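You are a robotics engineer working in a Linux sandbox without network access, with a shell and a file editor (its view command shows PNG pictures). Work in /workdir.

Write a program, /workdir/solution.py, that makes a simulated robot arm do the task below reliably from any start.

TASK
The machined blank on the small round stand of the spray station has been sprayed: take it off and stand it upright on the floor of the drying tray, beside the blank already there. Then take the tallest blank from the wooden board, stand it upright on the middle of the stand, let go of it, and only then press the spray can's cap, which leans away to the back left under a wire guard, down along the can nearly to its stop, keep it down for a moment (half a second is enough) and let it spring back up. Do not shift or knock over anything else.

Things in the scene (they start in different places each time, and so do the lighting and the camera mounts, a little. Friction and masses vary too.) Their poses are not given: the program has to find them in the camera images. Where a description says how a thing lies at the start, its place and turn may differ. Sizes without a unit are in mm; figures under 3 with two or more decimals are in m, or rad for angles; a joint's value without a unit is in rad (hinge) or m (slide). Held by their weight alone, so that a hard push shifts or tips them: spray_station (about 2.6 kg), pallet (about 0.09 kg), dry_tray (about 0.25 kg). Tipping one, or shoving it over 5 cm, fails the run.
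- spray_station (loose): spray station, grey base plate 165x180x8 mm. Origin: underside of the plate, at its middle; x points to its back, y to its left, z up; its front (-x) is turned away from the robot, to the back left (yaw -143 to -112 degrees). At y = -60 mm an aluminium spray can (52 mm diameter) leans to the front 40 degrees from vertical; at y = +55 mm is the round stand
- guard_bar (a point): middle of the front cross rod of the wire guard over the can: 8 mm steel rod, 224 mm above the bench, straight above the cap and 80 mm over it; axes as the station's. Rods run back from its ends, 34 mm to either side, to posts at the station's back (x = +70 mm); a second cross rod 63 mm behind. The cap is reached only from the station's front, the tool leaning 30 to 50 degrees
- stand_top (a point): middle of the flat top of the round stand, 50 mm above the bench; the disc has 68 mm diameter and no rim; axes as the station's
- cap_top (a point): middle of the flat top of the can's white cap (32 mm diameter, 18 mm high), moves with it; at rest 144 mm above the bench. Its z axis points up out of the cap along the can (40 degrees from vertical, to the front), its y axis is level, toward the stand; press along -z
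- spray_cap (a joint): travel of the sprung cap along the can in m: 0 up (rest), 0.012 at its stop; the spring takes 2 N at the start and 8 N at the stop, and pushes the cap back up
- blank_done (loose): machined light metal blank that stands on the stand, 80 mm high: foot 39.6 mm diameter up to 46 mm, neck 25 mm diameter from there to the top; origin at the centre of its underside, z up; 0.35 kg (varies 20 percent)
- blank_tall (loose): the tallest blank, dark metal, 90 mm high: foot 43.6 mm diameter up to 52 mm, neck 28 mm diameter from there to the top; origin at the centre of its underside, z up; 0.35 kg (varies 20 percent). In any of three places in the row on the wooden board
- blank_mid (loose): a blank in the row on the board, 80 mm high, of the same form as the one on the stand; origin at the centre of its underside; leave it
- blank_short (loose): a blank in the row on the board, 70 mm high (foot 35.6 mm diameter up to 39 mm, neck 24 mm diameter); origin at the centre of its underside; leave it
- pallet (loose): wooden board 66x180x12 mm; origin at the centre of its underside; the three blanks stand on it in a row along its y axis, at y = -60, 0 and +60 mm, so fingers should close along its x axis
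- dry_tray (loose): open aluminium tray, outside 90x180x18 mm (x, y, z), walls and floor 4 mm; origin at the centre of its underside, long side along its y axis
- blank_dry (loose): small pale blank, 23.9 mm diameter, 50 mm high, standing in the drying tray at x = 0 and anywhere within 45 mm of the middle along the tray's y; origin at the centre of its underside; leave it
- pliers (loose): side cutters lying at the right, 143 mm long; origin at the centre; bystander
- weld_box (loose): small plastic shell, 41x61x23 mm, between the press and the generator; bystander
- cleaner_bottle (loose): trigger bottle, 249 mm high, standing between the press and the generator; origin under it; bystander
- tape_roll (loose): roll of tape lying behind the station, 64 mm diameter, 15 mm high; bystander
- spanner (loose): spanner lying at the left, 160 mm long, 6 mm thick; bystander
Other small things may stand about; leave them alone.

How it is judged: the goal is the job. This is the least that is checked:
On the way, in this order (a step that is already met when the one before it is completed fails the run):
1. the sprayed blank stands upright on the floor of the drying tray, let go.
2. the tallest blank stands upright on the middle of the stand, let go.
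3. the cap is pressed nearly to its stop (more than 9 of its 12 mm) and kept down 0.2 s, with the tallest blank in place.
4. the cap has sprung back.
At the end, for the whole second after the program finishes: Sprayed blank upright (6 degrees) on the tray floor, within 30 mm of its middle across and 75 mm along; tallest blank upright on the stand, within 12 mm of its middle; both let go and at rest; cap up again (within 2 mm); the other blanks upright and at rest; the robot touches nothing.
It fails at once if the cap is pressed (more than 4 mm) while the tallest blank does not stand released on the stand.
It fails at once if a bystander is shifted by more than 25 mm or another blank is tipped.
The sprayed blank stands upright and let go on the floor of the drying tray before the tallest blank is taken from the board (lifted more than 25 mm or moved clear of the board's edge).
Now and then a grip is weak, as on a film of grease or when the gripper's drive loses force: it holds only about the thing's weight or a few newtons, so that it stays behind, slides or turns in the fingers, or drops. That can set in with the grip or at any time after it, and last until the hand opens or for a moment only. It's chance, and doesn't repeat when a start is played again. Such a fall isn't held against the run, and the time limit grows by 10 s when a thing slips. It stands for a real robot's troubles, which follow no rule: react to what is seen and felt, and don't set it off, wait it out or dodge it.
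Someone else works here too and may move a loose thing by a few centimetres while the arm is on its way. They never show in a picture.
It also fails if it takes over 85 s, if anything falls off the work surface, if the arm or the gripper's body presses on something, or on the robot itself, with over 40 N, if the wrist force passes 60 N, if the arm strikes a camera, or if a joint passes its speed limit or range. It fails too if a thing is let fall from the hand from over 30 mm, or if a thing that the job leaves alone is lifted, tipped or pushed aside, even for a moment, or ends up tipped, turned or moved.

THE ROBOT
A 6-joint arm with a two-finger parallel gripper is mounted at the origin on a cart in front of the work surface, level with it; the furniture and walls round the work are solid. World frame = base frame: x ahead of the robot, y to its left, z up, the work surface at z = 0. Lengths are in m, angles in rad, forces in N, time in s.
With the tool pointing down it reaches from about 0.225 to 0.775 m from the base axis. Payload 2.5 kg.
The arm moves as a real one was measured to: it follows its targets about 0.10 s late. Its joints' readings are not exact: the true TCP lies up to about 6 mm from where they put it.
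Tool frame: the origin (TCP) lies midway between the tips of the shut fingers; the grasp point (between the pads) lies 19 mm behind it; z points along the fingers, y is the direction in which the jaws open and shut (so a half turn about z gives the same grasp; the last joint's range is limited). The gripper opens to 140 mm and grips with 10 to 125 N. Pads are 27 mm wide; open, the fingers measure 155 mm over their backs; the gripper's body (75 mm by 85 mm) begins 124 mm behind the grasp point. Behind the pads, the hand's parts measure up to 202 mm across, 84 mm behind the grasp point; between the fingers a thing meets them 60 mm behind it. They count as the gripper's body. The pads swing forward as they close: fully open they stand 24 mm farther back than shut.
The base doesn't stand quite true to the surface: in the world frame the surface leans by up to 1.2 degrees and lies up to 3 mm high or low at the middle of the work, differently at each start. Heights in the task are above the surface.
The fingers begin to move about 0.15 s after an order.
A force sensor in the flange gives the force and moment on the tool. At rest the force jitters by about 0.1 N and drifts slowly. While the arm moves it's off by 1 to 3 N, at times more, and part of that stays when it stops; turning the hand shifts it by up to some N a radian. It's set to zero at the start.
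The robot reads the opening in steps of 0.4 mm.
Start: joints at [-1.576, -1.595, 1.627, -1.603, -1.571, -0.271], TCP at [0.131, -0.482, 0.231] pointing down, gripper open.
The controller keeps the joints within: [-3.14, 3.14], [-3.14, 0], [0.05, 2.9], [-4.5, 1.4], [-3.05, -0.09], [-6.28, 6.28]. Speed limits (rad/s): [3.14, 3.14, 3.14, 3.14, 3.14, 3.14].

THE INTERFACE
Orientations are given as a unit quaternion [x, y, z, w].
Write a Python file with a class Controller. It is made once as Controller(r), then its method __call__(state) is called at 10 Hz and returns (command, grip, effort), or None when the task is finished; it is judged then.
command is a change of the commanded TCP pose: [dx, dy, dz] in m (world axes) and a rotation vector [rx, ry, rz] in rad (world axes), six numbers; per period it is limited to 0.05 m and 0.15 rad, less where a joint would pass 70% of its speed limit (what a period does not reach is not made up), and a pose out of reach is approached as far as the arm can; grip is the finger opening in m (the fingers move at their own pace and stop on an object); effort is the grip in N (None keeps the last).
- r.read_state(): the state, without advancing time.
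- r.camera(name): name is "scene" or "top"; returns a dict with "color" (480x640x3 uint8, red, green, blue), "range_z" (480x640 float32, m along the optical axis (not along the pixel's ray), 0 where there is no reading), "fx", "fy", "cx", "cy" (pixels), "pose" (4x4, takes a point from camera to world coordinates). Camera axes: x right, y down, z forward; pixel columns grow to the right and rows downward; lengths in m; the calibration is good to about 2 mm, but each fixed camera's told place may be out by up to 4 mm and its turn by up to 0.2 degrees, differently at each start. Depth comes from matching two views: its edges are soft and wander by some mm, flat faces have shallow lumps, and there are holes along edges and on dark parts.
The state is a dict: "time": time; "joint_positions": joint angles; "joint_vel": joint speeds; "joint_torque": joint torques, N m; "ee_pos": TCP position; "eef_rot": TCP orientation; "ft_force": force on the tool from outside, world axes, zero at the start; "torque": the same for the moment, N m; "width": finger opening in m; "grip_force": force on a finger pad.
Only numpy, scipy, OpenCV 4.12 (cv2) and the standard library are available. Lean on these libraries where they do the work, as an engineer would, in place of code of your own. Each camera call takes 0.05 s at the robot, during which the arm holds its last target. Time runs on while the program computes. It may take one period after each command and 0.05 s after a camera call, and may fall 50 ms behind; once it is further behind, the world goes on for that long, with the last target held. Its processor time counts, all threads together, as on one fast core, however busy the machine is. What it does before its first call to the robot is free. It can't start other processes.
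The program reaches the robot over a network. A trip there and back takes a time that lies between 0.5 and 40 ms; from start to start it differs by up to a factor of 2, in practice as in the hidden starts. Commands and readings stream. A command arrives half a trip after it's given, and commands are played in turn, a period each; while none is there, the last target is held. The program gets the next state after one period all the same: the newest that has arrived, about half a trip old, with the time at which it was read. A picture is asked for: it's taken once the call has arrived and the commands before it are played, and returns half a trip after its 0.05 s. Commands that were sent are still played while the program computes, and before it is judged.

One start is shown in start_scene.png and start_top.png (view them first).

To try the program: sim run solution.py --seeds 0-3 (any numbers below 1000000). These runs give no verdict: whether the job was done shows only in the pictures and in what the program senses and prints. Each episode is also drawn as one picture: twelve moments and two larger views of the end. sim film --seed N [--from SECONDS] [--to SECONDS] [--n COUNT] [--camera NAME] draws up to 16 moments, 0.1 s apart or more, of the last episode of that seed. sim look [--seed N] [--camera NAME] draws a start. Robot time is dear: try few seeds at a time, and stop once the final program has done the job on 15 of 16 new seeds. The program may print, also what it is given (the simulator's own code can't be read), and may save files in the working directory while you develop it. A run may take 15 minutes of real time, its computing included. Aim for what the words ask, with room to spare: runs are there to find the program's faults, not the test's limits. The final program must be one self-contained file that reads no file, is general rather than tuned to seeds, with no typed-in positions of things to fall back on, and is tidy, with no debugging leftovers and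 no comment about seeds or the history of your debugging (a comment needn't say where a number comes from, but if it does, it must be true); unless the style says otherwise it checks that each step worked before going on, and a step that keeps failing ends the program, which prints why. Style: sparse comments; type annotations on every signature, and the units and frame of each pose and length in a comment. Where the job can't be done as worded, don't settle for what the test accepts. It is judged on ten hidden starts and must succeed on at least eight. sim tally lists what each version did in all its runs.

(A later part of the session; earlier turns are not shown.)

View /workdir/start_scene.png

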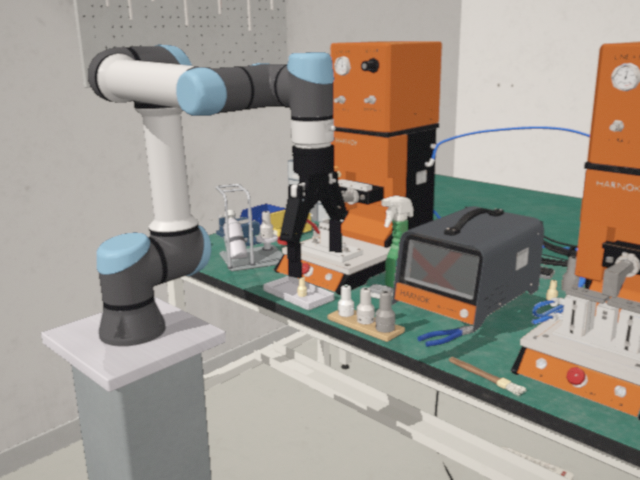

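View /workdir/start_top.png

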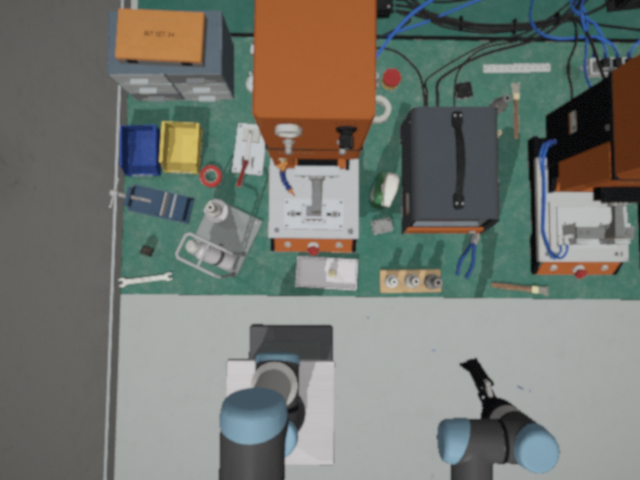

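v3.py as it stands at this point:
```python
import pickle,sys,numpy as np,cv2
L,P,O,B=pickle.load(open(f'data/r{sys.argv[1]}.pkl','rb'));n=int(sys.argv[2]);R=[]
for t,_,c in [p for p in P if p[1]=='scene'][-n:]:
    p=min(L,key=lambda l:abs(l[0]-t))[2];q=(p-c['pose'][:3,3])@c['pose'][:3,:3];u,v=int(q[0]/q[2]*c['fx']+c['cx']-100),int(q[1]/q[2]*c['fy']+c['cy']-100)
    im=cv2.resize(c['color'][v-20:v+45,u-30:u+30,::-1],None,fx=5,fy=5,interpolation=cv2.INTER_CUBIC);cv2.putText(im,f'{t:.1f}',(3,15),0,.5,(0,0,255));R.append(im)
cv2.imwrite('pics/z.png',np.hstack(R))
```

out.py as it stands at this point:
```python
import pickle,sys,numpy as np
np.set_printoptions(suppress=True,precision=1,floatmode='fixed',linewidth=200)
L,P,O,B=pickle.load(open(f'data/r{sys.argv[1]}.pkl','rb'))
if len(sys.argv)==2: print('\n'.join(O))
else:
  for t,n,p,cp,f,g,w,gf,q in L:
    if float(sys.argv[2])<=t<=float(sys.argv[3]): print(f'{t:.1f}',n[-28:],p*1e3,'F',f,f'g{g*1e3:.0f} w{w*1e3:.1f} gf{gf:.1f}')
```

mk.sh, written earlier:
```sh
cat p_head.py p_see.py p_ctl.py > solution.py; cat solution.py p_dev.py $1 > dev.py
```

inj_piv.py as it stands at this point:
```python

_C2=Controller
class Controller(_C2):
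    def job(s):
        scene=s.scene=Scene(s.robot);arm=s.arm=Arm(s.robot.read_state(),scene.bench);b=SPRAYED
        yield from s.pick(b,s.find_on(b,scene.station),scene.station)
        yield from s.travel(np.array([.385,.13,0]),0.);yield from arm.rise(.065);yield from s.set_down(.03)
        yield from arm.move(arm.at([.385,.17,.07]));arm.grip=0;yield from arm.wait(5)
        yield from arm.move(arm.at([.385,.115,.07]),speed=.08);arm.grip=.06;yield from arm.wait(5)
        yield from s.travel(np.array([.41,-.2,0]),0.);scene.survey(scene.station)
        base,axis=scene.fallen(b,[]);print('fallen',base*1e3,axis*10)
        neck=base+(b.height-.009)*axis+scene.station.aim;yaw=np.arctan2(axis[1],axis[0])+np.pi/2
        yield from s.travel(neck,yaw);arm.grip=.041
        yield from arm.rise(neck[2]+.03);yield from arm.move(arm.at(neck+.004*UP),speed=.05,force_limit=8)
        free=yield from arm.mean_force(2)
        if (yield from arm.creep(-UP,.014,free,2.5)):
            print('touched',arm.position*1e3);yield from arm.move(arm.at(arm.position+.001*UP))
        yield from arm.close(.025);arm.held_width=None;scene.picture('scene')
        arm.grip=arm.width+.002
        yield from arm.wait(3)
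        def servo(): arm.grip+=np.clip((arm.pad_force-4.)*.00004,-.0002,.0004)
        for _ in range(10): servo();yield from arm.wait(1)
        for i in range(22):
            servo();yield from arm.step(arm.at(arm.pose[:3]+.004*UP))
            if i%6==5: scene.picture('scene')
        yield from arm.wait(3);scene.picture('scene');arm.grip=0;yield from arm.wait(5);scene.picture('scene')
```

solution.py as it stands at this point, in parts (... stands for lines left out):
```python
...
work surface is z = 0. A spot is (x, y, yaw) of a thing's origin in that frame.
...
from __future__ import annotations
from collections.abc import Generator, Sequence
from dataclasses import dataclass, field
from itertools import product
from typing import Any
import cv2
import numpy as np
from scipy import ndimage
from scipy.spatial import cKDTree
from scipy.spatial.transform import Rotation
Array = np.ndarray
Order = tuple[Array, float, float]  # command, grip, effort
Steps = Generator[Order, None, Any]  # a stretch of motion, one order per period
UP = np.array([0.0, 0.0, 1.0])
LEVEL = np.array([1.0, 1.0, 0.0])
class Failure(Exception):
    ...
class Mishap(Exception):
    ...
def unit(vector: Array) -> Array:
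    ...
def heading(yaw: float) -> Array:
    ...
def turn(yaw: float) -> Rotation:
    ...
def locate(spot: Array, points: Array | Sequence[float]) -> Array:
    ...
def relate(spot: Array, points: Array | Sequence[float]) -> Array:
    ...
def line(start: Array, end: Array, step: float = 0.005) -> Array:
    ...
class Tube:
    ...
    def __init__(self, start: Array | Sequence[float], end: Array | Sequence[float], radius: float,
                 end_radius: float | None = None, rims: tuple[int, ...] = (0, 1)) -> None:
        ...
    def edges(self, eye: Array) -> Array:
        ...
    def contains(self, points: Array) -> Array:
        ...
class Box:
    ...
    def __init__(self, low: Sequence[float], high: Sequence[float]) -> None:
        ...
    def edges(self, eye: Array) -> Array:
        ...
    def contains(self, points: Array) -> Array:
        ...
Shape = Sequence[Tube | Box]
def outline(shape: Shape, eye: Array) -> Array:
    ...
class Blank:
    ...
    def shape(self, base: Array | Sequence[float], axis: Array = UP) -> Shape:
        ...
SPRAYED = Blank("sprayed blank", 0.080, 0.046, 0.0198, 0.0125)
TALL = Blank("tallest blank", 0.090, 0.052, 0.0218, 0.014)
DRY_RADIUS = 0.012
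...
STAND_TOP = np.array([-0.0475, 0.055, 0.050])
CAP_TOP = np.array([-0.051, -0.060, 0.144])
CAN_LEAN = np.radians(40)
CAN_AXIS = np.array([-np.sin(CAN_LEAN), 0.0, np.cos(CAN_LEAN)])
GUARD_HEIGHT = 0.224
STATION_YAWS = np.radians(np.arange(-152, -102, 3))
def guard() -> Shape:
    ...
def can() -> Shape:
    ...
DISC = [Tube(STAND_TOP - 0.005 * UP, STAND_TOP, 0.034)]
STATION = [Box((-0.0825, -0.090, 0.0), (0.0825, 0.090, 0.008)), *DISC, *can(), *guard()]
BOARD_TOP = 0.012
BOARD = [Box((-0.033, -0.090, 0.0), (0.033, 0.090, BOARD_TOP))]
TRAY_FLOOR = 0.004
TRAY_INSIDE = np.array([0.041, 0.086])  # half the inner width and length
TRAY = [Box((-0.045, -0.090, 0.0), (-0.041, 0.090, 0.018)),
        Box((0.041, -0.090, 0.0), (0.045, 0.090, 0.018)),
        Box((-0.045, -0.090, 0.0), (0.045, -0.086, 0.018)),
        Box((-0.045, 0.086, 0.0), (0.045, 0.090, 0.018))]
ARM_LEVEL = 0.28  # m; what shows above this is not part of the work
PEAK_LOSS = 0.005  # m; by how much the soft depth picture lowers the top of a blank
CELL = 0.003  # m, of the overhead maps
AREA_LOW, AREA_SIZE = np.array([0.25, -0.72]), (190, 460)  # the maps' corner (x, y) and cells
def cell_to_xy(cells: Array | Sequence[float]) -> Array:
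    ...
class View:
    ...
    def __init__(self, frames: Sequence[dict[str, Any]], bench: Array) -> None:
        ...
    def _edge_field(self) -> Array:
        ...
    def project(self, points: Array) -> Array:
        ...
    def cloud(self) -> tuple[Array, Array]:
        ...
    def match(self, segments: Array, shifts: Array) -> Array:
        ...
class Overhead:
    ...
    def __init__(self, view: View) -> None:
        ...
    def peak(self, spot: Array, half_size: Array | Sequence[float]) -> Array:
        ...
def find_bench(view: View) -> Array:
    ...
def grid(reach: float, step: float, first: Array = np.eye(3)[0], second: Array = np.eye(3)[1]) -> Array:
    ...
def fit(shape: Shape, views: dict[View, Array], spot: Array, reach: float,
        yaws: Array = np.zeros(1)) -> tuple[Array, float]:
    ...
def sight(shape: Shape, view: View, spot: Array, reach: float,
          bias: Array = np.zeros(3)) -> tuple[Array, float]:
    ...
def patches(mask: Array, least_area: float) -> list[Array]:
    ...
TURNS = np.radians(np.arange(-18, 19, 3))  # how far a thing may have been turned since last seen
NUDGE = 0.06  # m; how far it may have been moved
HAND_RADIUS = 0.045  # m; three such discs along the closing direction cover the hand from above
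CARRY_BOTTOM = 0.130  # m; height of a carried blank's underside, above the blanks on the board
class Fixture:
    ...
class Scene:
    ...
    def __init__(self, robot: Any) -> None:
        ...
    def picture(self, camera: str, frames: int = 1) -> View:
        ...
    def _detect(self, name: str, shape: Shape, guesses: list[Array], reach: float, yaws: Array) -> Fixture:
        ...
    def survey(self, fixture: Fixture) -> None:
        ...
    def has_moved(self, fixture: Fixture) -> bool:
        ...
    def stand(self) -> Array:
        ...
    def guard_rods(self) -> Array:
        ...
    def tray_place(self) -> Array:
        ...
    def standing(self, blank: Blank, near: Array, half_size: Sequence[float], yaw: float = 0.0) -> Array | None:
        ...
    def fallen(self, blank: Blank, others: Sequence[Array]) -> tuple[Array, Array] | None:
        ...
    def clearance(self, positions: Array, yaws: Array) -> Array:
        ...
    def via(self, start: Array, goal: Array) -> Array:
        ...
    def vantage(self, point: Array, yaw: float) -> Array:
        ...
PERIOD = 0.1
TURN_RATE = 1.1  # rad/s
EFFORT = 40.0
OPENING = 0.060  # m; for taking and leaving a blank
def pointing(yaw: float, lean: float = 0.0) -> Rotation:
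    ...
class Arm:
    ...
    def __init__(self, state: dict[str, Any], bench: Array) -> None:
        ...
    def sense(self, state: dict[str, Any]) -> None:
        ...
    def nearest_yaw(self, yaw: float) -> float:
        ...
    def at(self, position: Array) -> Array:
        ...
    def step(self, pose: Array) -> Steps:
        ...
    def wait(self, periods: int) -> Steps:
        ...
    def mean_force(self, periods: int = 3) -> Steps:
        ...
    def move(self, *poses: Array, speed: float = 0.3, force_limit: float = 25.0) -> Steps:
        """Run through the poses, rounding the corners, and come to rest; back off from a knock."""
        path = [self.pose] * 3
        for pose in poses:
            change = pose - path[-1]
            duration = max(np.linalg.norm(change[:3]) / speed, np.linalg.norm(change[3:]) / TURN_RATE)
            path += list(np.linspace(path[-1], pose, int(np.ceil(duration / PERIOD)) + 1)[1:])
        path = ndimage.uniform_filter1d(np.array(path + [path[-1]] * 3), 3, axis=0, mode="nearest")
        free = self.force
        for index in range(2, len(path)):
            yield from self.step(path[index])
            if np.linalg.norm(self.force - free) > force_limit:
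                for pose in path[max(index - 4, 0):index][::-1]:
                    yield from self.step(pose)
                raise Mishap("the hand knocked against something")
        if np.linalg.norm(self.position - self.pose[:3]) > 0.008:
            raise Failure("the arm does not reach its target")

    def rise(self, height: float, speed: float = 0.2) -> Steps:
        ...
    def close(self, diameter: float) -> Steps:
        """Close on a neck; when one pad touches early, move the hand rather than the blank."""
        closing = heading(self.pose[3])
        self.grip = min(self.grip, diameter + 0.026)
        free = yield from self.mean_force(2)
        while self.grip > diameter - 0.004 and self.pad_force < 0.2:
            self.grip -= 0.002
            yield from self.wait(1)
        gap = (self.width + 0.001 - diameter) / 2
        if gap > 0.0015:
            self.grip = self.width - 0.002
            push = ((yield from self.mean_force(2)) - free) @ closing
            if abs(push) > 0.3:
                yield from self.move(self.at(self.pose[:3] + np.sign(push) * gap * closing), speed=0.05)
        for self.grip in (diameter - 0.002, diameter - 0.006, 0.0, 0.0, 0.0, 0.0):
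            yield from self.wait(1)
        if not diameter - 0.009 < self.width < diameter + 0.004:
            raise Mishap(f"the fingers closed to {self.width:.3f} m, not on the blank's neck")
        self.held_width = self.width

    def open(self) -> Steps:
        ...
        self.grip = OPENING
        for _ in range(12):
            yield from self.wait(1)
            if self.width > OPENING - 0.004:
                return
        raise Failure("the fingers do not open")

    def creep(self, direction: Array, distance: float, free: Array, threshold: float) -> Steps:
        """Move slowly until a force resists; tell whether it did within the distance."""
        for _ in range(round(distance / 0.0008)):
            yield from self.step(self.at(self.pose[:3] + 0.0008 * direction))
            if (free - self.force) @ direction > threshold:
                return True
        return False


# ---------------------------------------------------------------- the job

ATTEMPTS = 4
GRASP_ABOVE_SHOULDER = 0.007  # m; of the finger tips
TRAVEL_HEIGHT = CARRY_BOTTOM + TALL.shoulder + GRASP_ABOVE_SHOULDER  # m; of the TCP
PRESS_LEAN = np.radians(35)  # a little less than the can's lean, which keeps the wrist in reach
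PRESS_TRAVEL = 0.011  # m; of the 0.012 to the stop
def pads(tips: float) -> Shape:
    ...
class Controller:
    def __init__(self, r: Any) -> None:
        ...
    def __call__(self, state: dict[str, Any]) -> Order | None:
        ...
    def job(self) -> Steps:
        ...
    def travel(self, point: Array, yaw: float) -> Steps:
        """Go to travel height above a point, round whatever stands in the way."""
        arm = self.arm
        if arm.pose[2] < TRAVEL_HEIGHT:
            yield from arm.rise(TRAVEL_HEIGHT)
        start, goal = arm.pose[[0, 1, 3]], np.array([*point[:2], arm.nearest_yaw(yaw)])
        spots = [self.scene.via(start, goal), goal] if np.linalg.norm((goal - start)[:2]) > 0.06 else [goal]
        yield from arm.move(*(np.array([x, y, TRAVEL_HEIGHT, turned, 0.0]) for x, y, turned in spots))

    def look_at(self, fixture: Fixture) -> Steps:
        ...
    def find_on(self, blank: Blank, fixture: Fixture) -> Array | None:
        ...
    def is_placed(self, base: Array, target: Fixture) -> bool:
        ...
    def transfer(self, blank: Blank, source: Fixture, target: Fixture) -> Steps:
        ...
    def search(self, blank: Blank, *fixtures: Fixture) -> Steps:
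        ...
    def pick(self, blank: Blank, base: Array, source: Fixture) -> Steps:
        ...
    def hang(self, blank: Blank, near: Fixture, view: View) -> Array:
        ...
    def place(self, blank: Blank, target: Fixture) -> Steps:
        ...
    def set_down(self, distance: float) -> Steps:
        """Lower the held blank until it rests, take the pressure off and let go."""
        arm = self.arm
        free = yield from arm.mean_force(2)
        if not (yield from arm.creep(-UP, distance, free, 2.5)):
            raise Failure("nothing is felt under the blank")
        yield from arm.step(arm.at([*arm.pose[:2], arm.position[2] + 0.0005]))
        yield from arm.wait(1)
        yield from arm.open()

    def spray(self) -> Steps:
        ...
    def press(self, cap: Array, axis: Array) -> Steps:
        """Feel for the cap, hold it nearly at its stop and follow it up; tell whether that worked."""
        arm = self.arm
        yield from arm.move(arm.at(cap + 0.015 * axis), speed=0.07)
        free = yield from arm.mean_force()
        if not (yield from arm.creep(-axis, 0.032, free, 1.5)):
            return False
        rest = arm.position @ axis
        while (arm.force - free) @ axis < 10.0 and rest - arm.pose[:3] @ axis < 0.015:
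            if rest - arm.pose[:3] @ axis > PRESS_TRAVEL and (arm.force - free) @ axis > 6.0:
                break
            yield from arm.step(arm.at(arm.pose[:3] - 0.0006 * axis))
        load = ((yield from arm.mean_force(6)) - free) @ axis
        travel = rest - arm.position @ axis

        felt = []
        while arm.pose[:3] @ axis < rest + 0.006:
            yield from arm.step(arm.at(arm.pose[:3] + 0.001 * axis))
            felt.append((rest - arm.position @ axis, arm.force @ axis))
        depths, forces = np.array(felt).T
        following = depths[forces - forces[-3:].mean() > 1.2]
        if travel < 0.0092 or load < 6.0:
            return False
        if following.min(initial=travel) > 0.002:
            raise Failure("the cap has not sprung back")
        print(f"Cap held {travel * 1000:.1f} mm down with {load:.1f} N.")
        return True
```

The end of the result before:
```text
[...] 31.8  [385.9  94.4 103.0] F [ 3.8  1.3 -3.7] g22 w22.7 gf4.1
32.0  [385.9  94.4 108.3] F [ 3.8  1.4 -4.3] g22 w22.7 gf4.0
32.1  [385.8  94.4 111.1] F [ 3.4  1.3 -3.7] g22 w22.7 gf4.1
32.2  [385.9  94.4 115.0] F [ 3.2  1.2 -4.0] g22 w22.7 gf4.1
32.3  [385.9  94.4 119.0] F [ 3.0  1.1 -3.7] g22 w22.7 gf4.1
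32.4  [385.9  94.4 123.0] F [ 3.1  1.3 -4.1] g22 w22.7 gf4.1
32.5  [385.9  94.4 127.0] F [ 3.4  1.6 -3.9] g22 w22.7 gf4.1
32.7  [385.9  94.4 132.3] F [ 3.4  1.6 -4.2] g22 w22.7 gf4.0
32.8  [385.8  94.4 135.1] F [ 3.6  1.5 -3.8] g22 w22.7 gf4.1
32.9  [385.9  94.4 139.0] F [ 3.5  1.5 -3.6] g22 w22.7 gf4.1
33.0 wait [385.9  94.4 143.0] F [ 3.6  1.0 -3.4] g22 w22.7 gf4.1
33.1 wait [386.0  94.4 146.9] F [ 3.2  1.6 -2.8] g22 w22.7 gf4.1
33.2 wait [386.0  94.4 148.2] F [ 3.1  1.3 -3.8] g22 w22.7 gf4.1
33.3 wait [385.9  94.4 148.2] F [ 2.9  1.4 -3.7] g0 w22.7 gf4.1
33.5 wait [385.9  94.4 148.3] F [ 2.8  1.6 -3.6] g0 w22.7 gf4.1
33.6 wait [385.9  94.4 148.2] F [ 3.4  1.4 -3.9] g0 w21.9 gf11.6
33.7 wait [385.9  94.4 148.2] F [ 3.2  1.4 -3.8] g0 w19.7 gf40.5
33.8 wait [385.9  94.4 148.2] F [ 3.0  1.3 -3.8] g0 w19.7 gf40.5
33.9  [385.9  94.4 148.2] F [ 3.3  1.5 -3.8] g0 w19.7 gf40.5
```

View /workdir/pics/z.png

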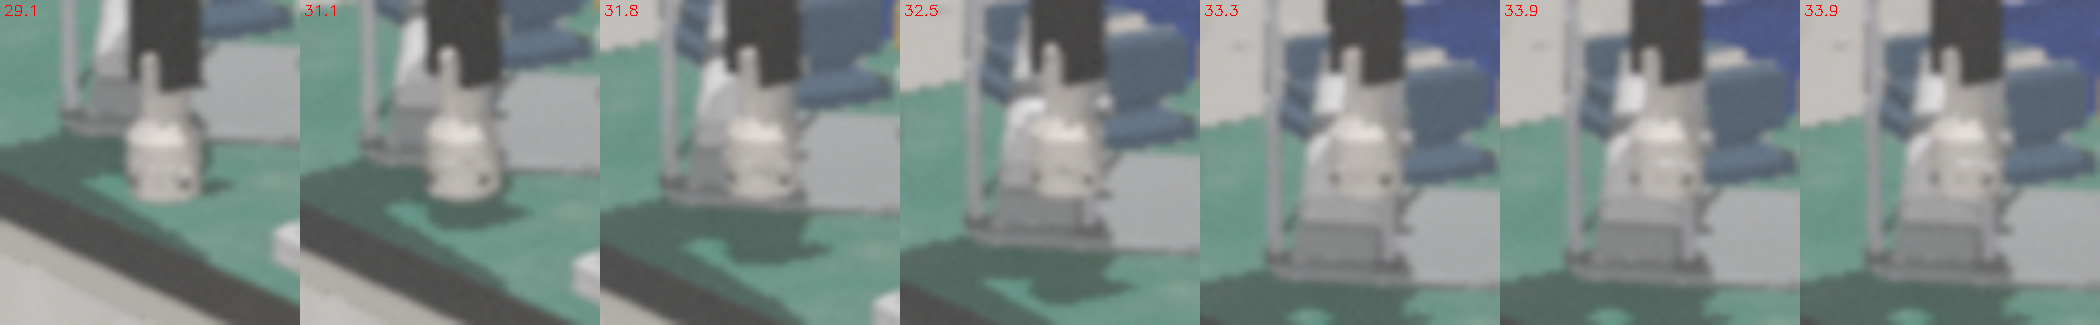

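```bash
cd /workdir; python3 - <<'E'
s=open('inj_piv.py').read()
a=s.index("        yield from s.travel(np.array([.385");b=s.index("        yield from s.travel(np.array([.41")
s=s[:a]+'''        yield from s.travel(np.array([.40,.07,0]),0.);yield from arm.move(np.array([.40,.07,.06,arm.pose[3],.75*np.sign(np.cos(arm.pose[3]))]),speed=.15)
        yield from arm.open();yield from arm.wait(5);yield from arm.move(np.array([.40,.05,.19,arm.pose[3],0]))
'''+s[b:]
s=s.replace(".40,.07",".395,.06")
open('inj_piv.py','w').write(s)
E
sh mk.sh inj_piv.py; sim run dev.py --seeds 10;python3 v3.py 9136 7; python3 out.py 9136 16 60 | tail -55
```

View /workdir/pics/z.png

```text
seed 10: ran (30.01 s, 0.78 s of it while the program computed)
  peaks (forces smoothed over 0.04 s; joint_speed as a share of its limit): {'wrist_N': 13.1, 'joint_speed': 0.3}
  printed:
     16.7 fallen [394.0  55.5  26.1] [ 0.7 -9.8 -2.0]
     21.3 touched [396.3 -14.3  13.8]
    id 9136 min elbow 1.36
seed 10 drawn, picture: /workdir/pics/film_43_10.png
1 run
22.5 close/wait [396.4 -14.3  14.8] F [ 0.1 -0.0  0.0] g29 w34.0 gf0.0
22.6 close/wait [396.4 -14.3  14.8] F [ 0.2 -0.0  0.1] g27 w32.1 gf0.0
22.7 close/wait [396.4 -14.3  14.8] F [ 0.2 -0.0  0.1] g25 w30.2 gf0.0
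22.8 close/wait [396.4 -14.3  14.8] F [-0.0  0.1 -0.1] g23 w28.0 gf0.0
22.9 close/wait [396.3 -14.3  14.8] F [-0.4  0.2  0.5] g21 w26.1 gf0.2
23.0 close/wait [396.3 -14.3  14.8] F [-2.3  0.2  2.1] g23 w24.2 gf1.2
23.1 close/wait [396.4 -14.3  14.9] F [-0.6  0.5  2.4] g19 w22.3 gf2.8
23.2 close/wait [396.4 -14.3  14.9] F [0.2 0.6 1.0] g0 w21.9 gf2.3
23.3 close/wait [396.5 -14.3  14.9] F [-0.7 -0.3  1.6] g0 w22.3 gf2.5
23.4 close/wait [396.4 -14.4  14.9] F [-1.6  0.2  5.2] g0 w18.9 gf28.2
23.5 close/wait [396.5 -14.4  15.0] F [-1.3  0.4  4.8] g0 w17.8 gf39.4
23.6 wait [396.5 -14.4  15.0] F [-1.1  0.3  4.7] g20 w17.8 gf39.4
23.8 wait [396.5 -14.4  15.0] F [-1.3  0.6  4.6] g20 w17.8 gf39.4
23.9 wait [396.5 -14.4  15.0] F [-0.5  0.3  2.3] g20 w18.5 gf27.9
24.0 wait [396.5 -14.4  15.0] F [0.2 0.3 2.3] g20 w20.0 gf17.9
24.1 wait [396.5 -14.4  15.0] F [0.1 0.2 2.3] g21 w20.0 gf17.9
24.2 wait [396.5 -14.4  15.0] F [0.3 0.3 1.9] g21 w20.0 gf16.1
24.3 wait [396.5 -14.4  15.0] F [0.5 0.1 1.5] g21 w20.4 gf12.9
24.4 wait [396.5 -14.4  14.9] F [0.4 0.3 1.5] g22 w20.8 gf9.9
24.5 wait [396.5 -14.4  14.9] F [0.7 0.2 1.3] g22 w21.2 gf7.3
24.6 wait [396.5 -14.4  14.9] F [0.5 0.0 1.1] g22 w21.5 gf5.6
24.7 wait [396.5 -14.4  14.9] F [ 0.7 -0.0  1.1] g22 w21.5 gf4.6
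24.8 wait [396.5 -14.4  14.9] F [ 0.6 -0.1  1.2] g22 w21.9 gf4.1
24.9 wait [396.5 -14.4  14.9] F [0.6 0.1 1.1] g22 w21.9 gf3.9
25.0  [396.5 -14.4  14.9] F [ 0.6 -0.2  1.2] g22 w21.9 gf3.8
25.1  [396.4 -14.3  15.1] F [ 0.1  0.3 -0.9] g22 w21.9 gf3.2
25.2  [396.2 -14.2  17.7] F [-0.2  0.9 -1.3] g22 w21.9 gf3.2
25.3  [396.2 -14.2  21.5] F [-0.1  0.5 -2.1] g22 w21.9 gf1.4
25.4  [396.4 -14.3  25.6] F [ 0.1  0.6 -0.4] g21 w21.5 gf0.0
25.5  [396.4 -14.3  29.6] F [ 0.4  0.1 -0.4] g21 w21.5 gf0.0
25.6  [396.4 -14.3  33.6] F [ 0.2  0.4 -0.4] g21 w21.5 gf0.0
25.8  [396.4 -14.3  38.9] F [ 0.2  0.5 -0.8] g21 w21.2 gf0.0
25.9  [396.3 -14.3  41.7] F [ 0.1 -0.2 -0.4] g21 w21.2 gf0.0
26.0  [396.4 -14.3  45.6] F [-0.1  0.9 -0.2] g21 w21.2 gf0.0
26.1  [396.4 -14.3  49.6] F [ 0.1  0.2 -0.8] g20 w20.8 gf0.0
26.2  [396.4 -14.3  53.6] F [-0.1  0.3 -0.6] g20 w20.8 gf0.0
26.3  [396.4 -14.3  57.6] F [ 0.3 -0.2 -0.5] g20 w20.4 gf0.0
26.5  [396.4 -14.3  62.9] F [ 0.3  0.4 -0.8] g20 w20.4 gf0.0
26.6  [396.3 -14.3  65.7] F [ 0.2  0.5 -1.0] g20 w20.4 gf0.0
26.7  [396.4 -14.3  69.6] F [ 0.2  0.3 -0.4] g20 w20.0 gf0.0
26.8  [396.4 -14.3  73.6] F [-0.2  0.3 -0.3] g20 w20.0 gf0.0
26.9  [396.4 -14.3  77.6] F [-0.2 -0.0 -0.6] g19 w19.7 gf0.0
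27.0  [396.4 -14.3  81.6] F [-0.4  0.3 -0.6] g19 w19.7 gf0.0
27.2  [396.4 -14.3  86.9] F [ 0.3  0.7 -0.5] g19 w19.3 gf0.0
27.3  [396.3 -14.3  89.7] F [-0.0  0.5 -0.7] g19 w19.3 gf0.0
27.4  [396.4 -14.3  93.6] F [ 0.0  0.8 -0.7] g19 w19.3 gf0.0
27.5 wait [396.4 -14.3  97.6] F [-0.1  0.4 -0.1] g19 w18.9 gf0.0
27.6 wait [396.4 -14.3 101.4] F [-0.2  0.3  0.1] g19 w18.9 gf0.0
27.7 wait [396.4 -14.3 102.7] F [ 0.0  0.1 -0.3] g19 w18.9 gf0.0
27.8 wait [396.4 -14.3 102.8] F [ 0.1  0.4 -0.3] g0 w18.9 gf0.0
28.0 wait [396.4 -14.3 102.8] F [ 0.1  0.2 -0.2] g0 w18.9 gf0.0
28.1 wait [396.3 -14.3 102.8] F [ 0.2  0.0 -0.3] g0 w17.8 gf0.0
28.2 wait [396.4 -14.3 102.8] F [ 0.1  0.1 -0.3] g0 w0.4 gf0.0
28.3 wait [396.4 -14.3 102.8] F [ 0.3  0.1 -0.5] g0 w0.0 gf0.0
28.4  [396.4 -14.3 102.8] F [ 0.4  0.1 -0.3] g0 w0.0 gf0.0
```

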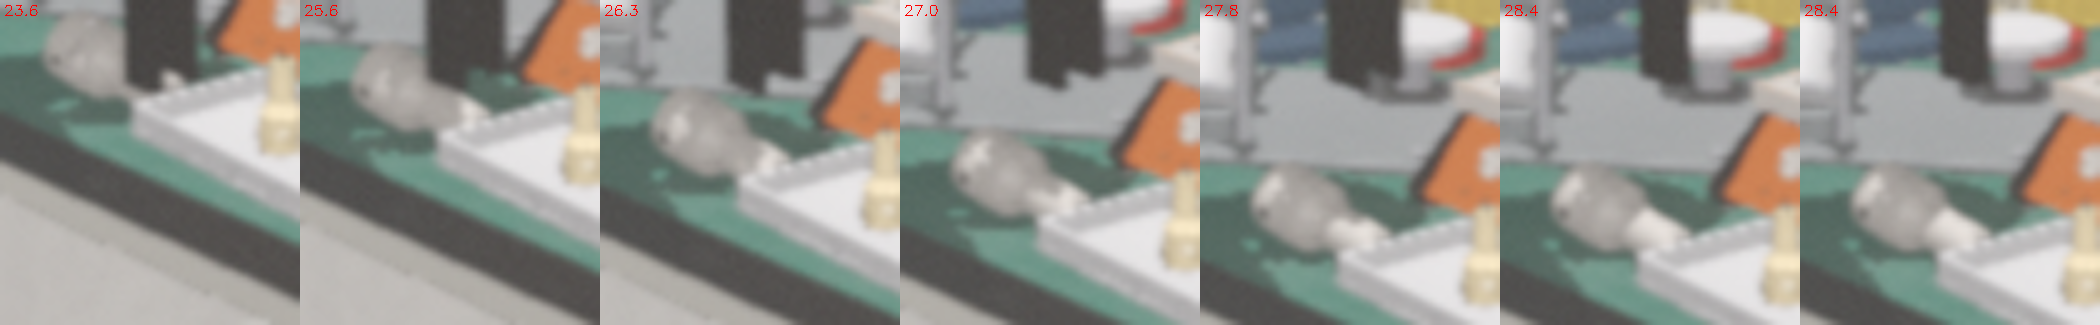

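```bash
cd /workdir; sed -i 's/b.height-.009/b.height-.018/; s/creep(-UP,.014/creep(-UP,.024/; s/-4.)\*.00004/-4.5)*.00004/' inj_piv.py; sh mk.sh inj_piv.py; sim run dev.py --seeds 10;python3 v3.py 9136 7; python3 out.py 9136 16 60 | tail -45
```

View /workdir/pics/z.png

```text
seed 10: ran (25.89 s, 0.73 s of it while the program computed)
  peaks (forces smoothed over 0.04 s; joint_speed as a share of its limit): {'wrist_N': 58.02, 'joint_speed': 0.3}
  printed:
     16.6 fallen [397.4  58.5  25.1] [-0.4 -9.8 -2.0]
     23.7 touched [392.9  -3.1  -4.0]
     24.4 Stopped: the hand knocked against something.
    id 9136 min elbow 1.36
seed 10 drawn, picture: /workdir/pics/film_44_10.png
1 run
20.0 move [392.7  -3.0  39.2] F [-0.1 -0.2  0.5] g41 w40.8 gf0.0
20.1 move [392.7  -3.0  35.4] F [ 0.1  0.9 -0.4] g41 w40.8 gf0.0
20.2 move [392.7  -3.0  31.1] F [0.2 0.2 0.5] g41 w40.8 gf0.0
20.3 move [392.7  -3.0  26.8] F [0.1 0.8 0.1] g41 w40.8 gf0.0
20.4 move [392.6  -3.0  22.5] F [0.3 0.5 0.1] g41 w40.8 gf0.0
20.5 move [392.6  -3.0  19.2] F [0.6 0.4 0.5] g41 w40.8 gf0.0
20.6 move [392.6  -3.0  17.3] F [0.1 0.5 0.4] g41 w40.8 gf0.0
20.7 mean_force [392.6  -3.0  16.8] F [-0.0  0.5  0.4] g41 w40.8 gf0.0
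20.8 mean_force [392.6  -3.0  16.8] F [-0.1  0.4  0.6] g41 w40.8 gf0.0
20.9 creep [392.6  -3.0  16.8] F [-0.2  0.5  0.6] g41 w40.8 gf0.0
21.0 creep [392.7  -3.0  16.8] F [-0.0  0.6  0.8] g41 w40.8 gf0.0
21.1 creep [392.7  -3.0  16.2] F [-0.3  0.8  0.6] g41 w40.8 gf0.0
21.2 creep [392.6  -3.0  15.4] F [-0.0  0.5  0.5] g41 w40.8 gf0.0
21.3 creep [392.6  -3.0  14.6] F [0.2 0.4 0.5] g41 w40.8 gf0.0
21.4 creep [392.7  -3.0  13.8] F [-0.1  0.5  0.2] g41 w40.8 gf0.0
21.5 creep [392.6  -3.0  13.0] F [0.3 0.6 0.1] g41 w40.8 gf0.0
21.6 creep [392.7  -3.0  12.2] F [0.1 0.6 0.4] g41 w40.8 gf0.0
21.7 creep [392.7  -3.0  11.4] F [0.1 0.9 0.2] g41 w40.8 gf0.0
21.8 creep [392.6  -3.0  10.6] F [0.1 0.4 0.1] g41 w40.8 gf0.0
21.9 creep [392.7  -3.0   9.8] F [0.0 0.1 0.5] g41 w40.8 gf0.0
22.0 creep [392.6  -3.0   9.0] F [0.1 0.5 0.4] g41 w40.8 gf0.0
22.1 creep [392.7  -3.0   8.2] F [0.1 0.4 0.7] g41 w40.8 gf0.0
22.2 creep [392.6  -3.0   7.4] F [0.2 0.4 0.4] g41 w40.8 gf0.0
22.3 creep [392.6  -3.0   6.6] F [0.3 0.3 0.6] g41 w40.8 gf0.0
22.4 creep [392.6  -3.0   5.8] F [0.1 0.8 0.5] g41 w40.8 gf0.0
22.5 creep [392.7  -3.0   5.0] F [0.3 0.6 0.6] g41 w40.8 gf0.0
22.6 creep [392.7  -3.0   4.2] F [0.1 0.8 0.2] g41 w40.8 gf0.0
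22.7 creep [392.6  -3.0   3.4] F [0.2 0.3 0.0] g41 w40.8 gf0.0
22.8 creep [392.7  -3.0   2.6] F [0.2 0.6 0.4] g41 w40.8 gf0.0
22.9 creep [392.7  -3.0   1.8] F [-0.0  0.7  0.5] g41 w40.8 gf0.0
23.0 creep [392.7  -3.0   1.0] F [0.1 0.8 0.7] g41 w40.8 gf0.0
23.1 creep [392.6  -3.0   0.2] F [0.4 0.4 0.7] g41 w40.8 gf0.0
23.2 creep [392.6  -3.0  -0.6] F [0.3 0.5 0.5] g41 w40.8 gf0.0
23.3 creep [392.7  -3.0  -1.4] F [0.1 0.4 0.5] g41 w40.8 gf0.0
23.4 creep [392.6  -3.0  -2.2] F [-0.3  0.5  0.3] g41 w40.8 gf0.0
23.5 creep [392.6  -3.0  -3.0] F [0.0 0.4 0.4] g41 w40.8 gf0.0
23.6 creep [392.6  -3.0  -3.8] F [0.4 0.8 0.6] g41 w40.8 gf0.0
23.7 move [392.9  -3.1  -4.0] F [-10.8   5.3  33.7] g41 w41.2 gf16.7
23.8 move [393.1  -3.1  -4.1] F [-18.0   7.7  52.4] g41 w41.2 gf26.1
23.9 move [392.9  -3.1  -4.0] F [-11.2   4.7  29.1] g41 w41.2 gf14.4
24.0 move [392.8  -3.0  -3.8] F [-2.4  1.4  3.3] g41 w41.2 gf1.5
24.1 move [392.9  -3.1  -3.3] F [0.3 0.5 0.4] g41 w40.8 gf0.0
24.2 move [392.9  -3.1  -3.7] F [ 0.2  0.6 -0.1] g41 w40.8 gf0.0
24.3 move [393.0  -3.1  -4.0] F [-8.8  4.1 29.9] g41 w41.2 gf14.9
24.4  [393.2  -3.2  -4.1] F [-17.2   7.4  53.4] g41 w41.2 gf26.6
```

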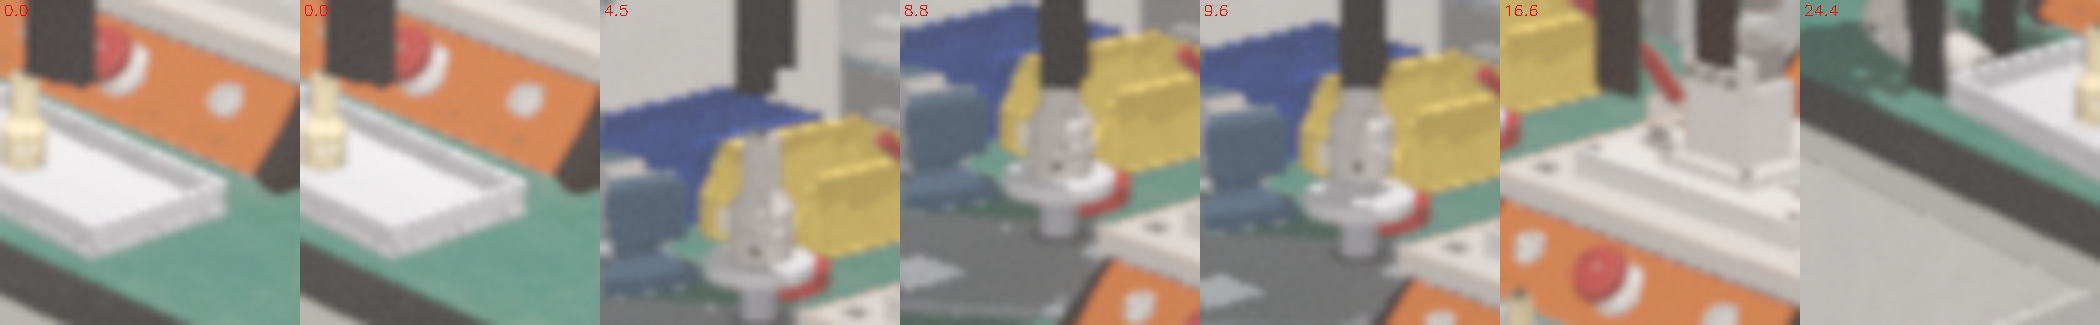

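```bash
cd /workdir; python3 - <<'E'
s=open('p_ctl.py').read()
def rep(a,b):
    global s
    assert s.count(a)==1,(a,s.count(a));s=s.replace(a,b)
rep('''                for pose in path[max(index - 4, 0):index][::-1]:
                    yield from self.step(pose)
''','''                for back in (2, 3, 4, 4):
                    yield from self.step(path[max(index - back, 0)])
''')
rep('''    def creep(self, direction: Array, distance: float, free: Array, threshold: float) -> Steps:
        """Move slowly until a force resists; tell whether it did within the distance."""
        for _ in range(round(distance / 0.0008)):
            yield from self.step(self.at(self.pose[:3] + 0.0008 * direction))
            if (free - self.force) @ direction > threshold:
                return True
        return False
''','''    def creep(self, direction: Array, distance: float, speed: float, free: Array, threshold: float) -> Steps:
        """Move slowly until the force differs from `free` against the motion; tell whether it did."""
        for _ in range(round(distance / speed / PERIOD)):
            yield from self.step(self.at(self.pose[:3] + speed * PERIOD * direction))
            if (free - self.force) @ direction > threshold:
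                return True
        return False

    def touch_down(self, distance: float, speed: float, relief: float) -> Steps:
        """Creep down to a touch and then `relief` back up; tell whether there was a touch."""
        touched = yield from self.creep(-UP, distance, speed, (yield from self.mean_force(2)), 2.5)
        if touched:
            yield from self.step(self.at([*self.pose[:2], self.position[2] + relief]))
            yield from self.wait(1)
        return touched
''')
rep('''        arm = self.arm
        free = yield from arm.mean_force(2)
        if not (yield from arm.creep(-UP, distance, free, 2.5)):
            raise Failure("nothing is felt under the blank")
        yield from arm.step(arm.at([*arm.pose[:2], arm.position[2] + 0.0005]))
        yield from arm.wait(1)
        yield from arm.open()
''','''        if not (yield from self.arm.touch_down(distance, 0.008, 0.0005)):
            raise Failure("nothing is felt under the blank")
        yield from self.arm.open()
''')
rep("arm.creep(-axis, 0.032, free, 1.5)","arm.creep(-axis, 0.032, 0.008, free, 1.5)")
rep("gap = (self.width + 0.001 - diameter) / 2","gap = (self.width + 0.002 - diameter) / 2")
open('p_ctl.py','w').write(s)
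s=open('inj_piv.py').read()
a=s.index("        free=yield");b=s.index("        yield from arm.close(.025)")
s=s[:a]+"        print((yield from arm.touch_down(.02,.004,.0015)),arm.position*1e3)\n"+s[b:]
s=s.replace("neck+.004*UP","neck")
open('inj_piv.py','w').write(s)
E
sh mk.sh inj_piv.py; sim run dev.py --seeds 10;python3 v3.py 9136 7; python3 out.py 9136 16 60 | tail -65
```

View /workdir/pics/z.png

```text
seed 10: ran (34.1 s, 0.88 s of it while the program computed)
  peaks (forces smoothed over 0.04 s; joint_speed as a share of its limit): {'wrist_N': 19.48, 'joint_speed': 0.3}
  printed:
     16.8 fallen [394.2  55.8  25.7] [ 0.6 -9.8 -2.0]
     25.8 True [395.5  -6.0  -3.0]
    id 9136 min elbow 1.36
seed 10 drawn, picture: /workdir/pics/film_45_10.png
1 run
25.6 touch_down [395.6  -6.0  -3.9] F [-3.9  2.1 13.1] g41 w41.2 gf6.4
25.7 touch_down/wait [395.6  -6.0  -3.9] F [-5.5  2.4 14.9] g41 w41.2 gf7.4
25.8 close/mean_force [395.5  -6.0  -3.0] F [0.2 0.6 0.5] g41 w40.8 gf0.0
25.9 close/mean_force [395.6  -6.0  -2.4] F [0.1 0.2 0.2] g41 w40.8 gf0.0
26.0 close/wait [395.5  -6.0  -2.4] F [0.0 0.6 0.2] g39 w40.8 gf0.0
26.1 close/wait [395.5  -6.0  -2.4] F [-0.2  0.4 -0.2] g37 w40.8 gf0.0
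26.2 close/wait [395.5  -6.0  -2.4] F [ 0.1  0.4 -0.1] g35 w40.1 gf0.0
26.3 close/wait [395.5  -6.0  -2.4] F [0.4 0.4 0.0] g33 w38.2 gf0.0
26.4 close/wait [395.5  -6.0  -2.4] F [0.0 0.4 0.0] g31 w36.3 gf0.0
26.5 close/wait [395.5  -6.0  -2.4] F [ 0.1  0.5 -0.0] g29 w34.0 gf0.0
26.6 close/wait [395.5  -6.0  -2.4] F [0.2 0.4 0.0] g27 w32.1 gf0.0
26.7 close/wait [395.5  -6.0  -2.4] F [0.0 0.5 0.1] g25 w30.2 gf0.0
26.8 close/wait [395.5  -6.0  -2.4] F [-0.1  0.4  0.2] g23 w28.0 gf0.0
26.9 close/mean_force [395.5  -6.0  -2.4] F [-1.5  0.3  0.6] g24 w26.1 gf0.8
27.0 close/mean_force [395.5  -6.0  -2.4] F [-0.0  0.4  1.0] g24 w24.2 gf2.8
27.1 close/wait [395.5  -6.0  -2.4] F [0.1 0.7 0.2] g23 w23.8 gf7.0
27.2 close/wait [395.5  -6.0  -2.4] F [-0.1  0.5  0.1] g19 w24.2 gf3.2
27.3 close/wait [395.5  -6.0  -2.4] F [-0.3  0.1  0.5] g0 w23.8 gf6.9
27.4 close/wait [395.5  -6.0  -2.4] F [-1.5 -0.3  2.0] g0 w22.7 gf21.4
27.5 close/wait [395.6  -6.0  -2.3] F [-0.2  0.8  1.7] g0 w21.5 gf38.1
27.6 close/wait [395.6  -6.0  -2.3] F [0.1 0.7 1.9] g0 w21.5 gf38.1
27.7 wait [395.6  -6.0  -2.3] F [-0.0  0.6  1.8] g24 w21.5 gf38.1
27.9 wait [395.6  -6.0  -2.3] F [-0.0  0.8  1.7] g24 w21.5 gf38.1
28.0 wait [395.6  -6.0  -2.3] F [1.2 0.5 0.0] g24 w22.7 gf23.7
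28.1 wait [395.6  -6.0  -2.4] F [0.6 0.5 0.1] g24 w23.4 gf8.3
28.2 wait [395.6  -6.0  -2.4] F [ 0.5  0.3 -0.0] g24 w23.4 gf8.3
28.3 wait [395.6  -6.0  -2.4] F [0.6 0.3 0.3] g24 w23.8 gf7.5
28.4 wait [395.6  -6.0  -2.4] F [0.6 0.4 0.1] g24 w23.8 gf6.0
28.5 wait [395.5  -6.0  -2.4] F [0.4 0.4 0.0] g24 w23.8 gf4.7
28.6 wait [395.6  -6.0  -2.4] F [0.6 0.5 0.1] g24 w24.2 gf3.9
28.7 wait [395.5  -6.0  -2.4] F [0.7 0.4 0.0] g24 w24.2 gf3.6
28.8 wait [395.5  -6.0  -2.4] F [0.6 0.4 0.3] g24 w24.2 gf3.5
28.9 wait [395.6  -6.0  -2.4] F [0.4 0.4 0.1] g24 w24.2 gf3.5
29.0 wait [395.5  -6.0  -2.4] F [0.6 0.5 0.1] g24 w24.2 gf3.5
29.1  [395.5  -6.0  -2.4] F [ 0.4  0.5 -0.1] g24 w24.2 gf3.6
29.2  [395.5  -6.0  -2.2] F [ 0.6  0.9 -1.6] g24 w24.2 gf3.8
29.3  [395.3  -5.9   0.4] F [-0.3  0.9 -1.9] g24 w23.8 gf3.6
29.4  [395.3  -5.9   4.2] F [ 0.7  0.9 -2.3] g24 w23.8 gf3.7
29.5  [395.3  -5.9   8.2] F [ 0.1  0.6 -2.7] g24 w23.8 gf3.9
29.6  [395.3  -5.9  12.2] F [ 0.3  0.3 -2.9] g24 w23.8 gf4.0
29.7  [395.3  -5.9  16.2] F [ 0.0  0.3 -3.1] g24 w23.8 gf4.2
29.9  [395.4  -5.9  21.5] F [ 0.0  0.5 -3.1] g24 w23.8 gf4.4
30.0  [395.3  -5.9  24.3] F [-0.3  0.3 -1.9] g24 w23.8 gf4.5
30.1  [395.3  -5.9  28.2] F [ 0.2  0.6 -2.7] g24 w23.8 gf4.6
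30.2  [395.3  -5.9  32.2] F [ 0.6  0.4 -3.3] g24 w23.8 gf4.8
30.3  [395.3  -5.9  36.2] F [ 0.6  0.3 -3.4] g24 w23.8 gf5.3
30.4  [395.3  -5.9  40.2] F [-0.5  0.5 -3.7] g24 w23.8 gf3.7
30.6  [395.5  -6.0  45.6] F [ 0.1  0.5 -1.3] g24 w23.8 gf0.0
30.7  [395.4  -6.0  48.5] F [-0.2  0.7 -0.3] g23 w23.8 gf0.0
30.8  [395.5  -6.0  52.4] F [0.2 0.5 0.1] g23 w23.4 gf0.0
30.9  [395.5  -6.0  56.4] F [-0.2  0.7 -0.7] g23 w23.4 gf0.0
31.0  [395.5  -6.0  60.4] F [ 0.2 -0.0 -0.1] g23 w23.1 gf0.0
31.1  [395.5  -6.0  64.4] F [ 0.2  1.1 -0.5] g23 w23.1 gf0.0
31.3  [395.5  -6.0  69.7] F [ 0.1  0.6 -1.2] g22 w22.7 gf0.0
31.4  [395.4  -5.9  72.5] F [ 0.3  0.3 -0.6] g22 w22.7 gf0.0
31.5  [395.5  -6.0  76.4] F [-0.5 -0.2 -0.6] g22 w22.7 gf0.0
31.6 wait [395.5  -6.0  80.4] F [ 0.2  0.3 -0.2] g22 w22.3 gf0.0
31.7 wait [395.6  -6.0  84.2] F [-0.1  0.6 -0.0] g22 w22.3 gf0.0
31.8 wait [395.6  -6.0  85.5] F [ 0.2  0.1 -0.2] g22 w21.9 gf0.0
31.9 wait [395.5  -6.0  85.6] F [ 0.4  0.2 -0.5] g0 w21.9 gf0.0
32.1 wait [395.5  -6.0  85.6] F [ 0.5  0.4 -0.4] g0 w21.9 gf0.0
32.2 wait [395.5  -6.0  85.6] F [ 0.4  0.2 -0.6] g0 w21.2 gf0.0
32.3 wait [395.5  -6.0  85.6] F [ 0.4  0.3 -0.4] g0 w0.8 gf0.0
32.4 wait [395.5  -6.0  85.6] F [ 0.3  0.2 -0.5] g0 w0.0 gf0.0
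32.5  [395.5  -6.0  85.6] F [ 0.5  0.3 -0.6] g0 w0.0 gf0.0
```

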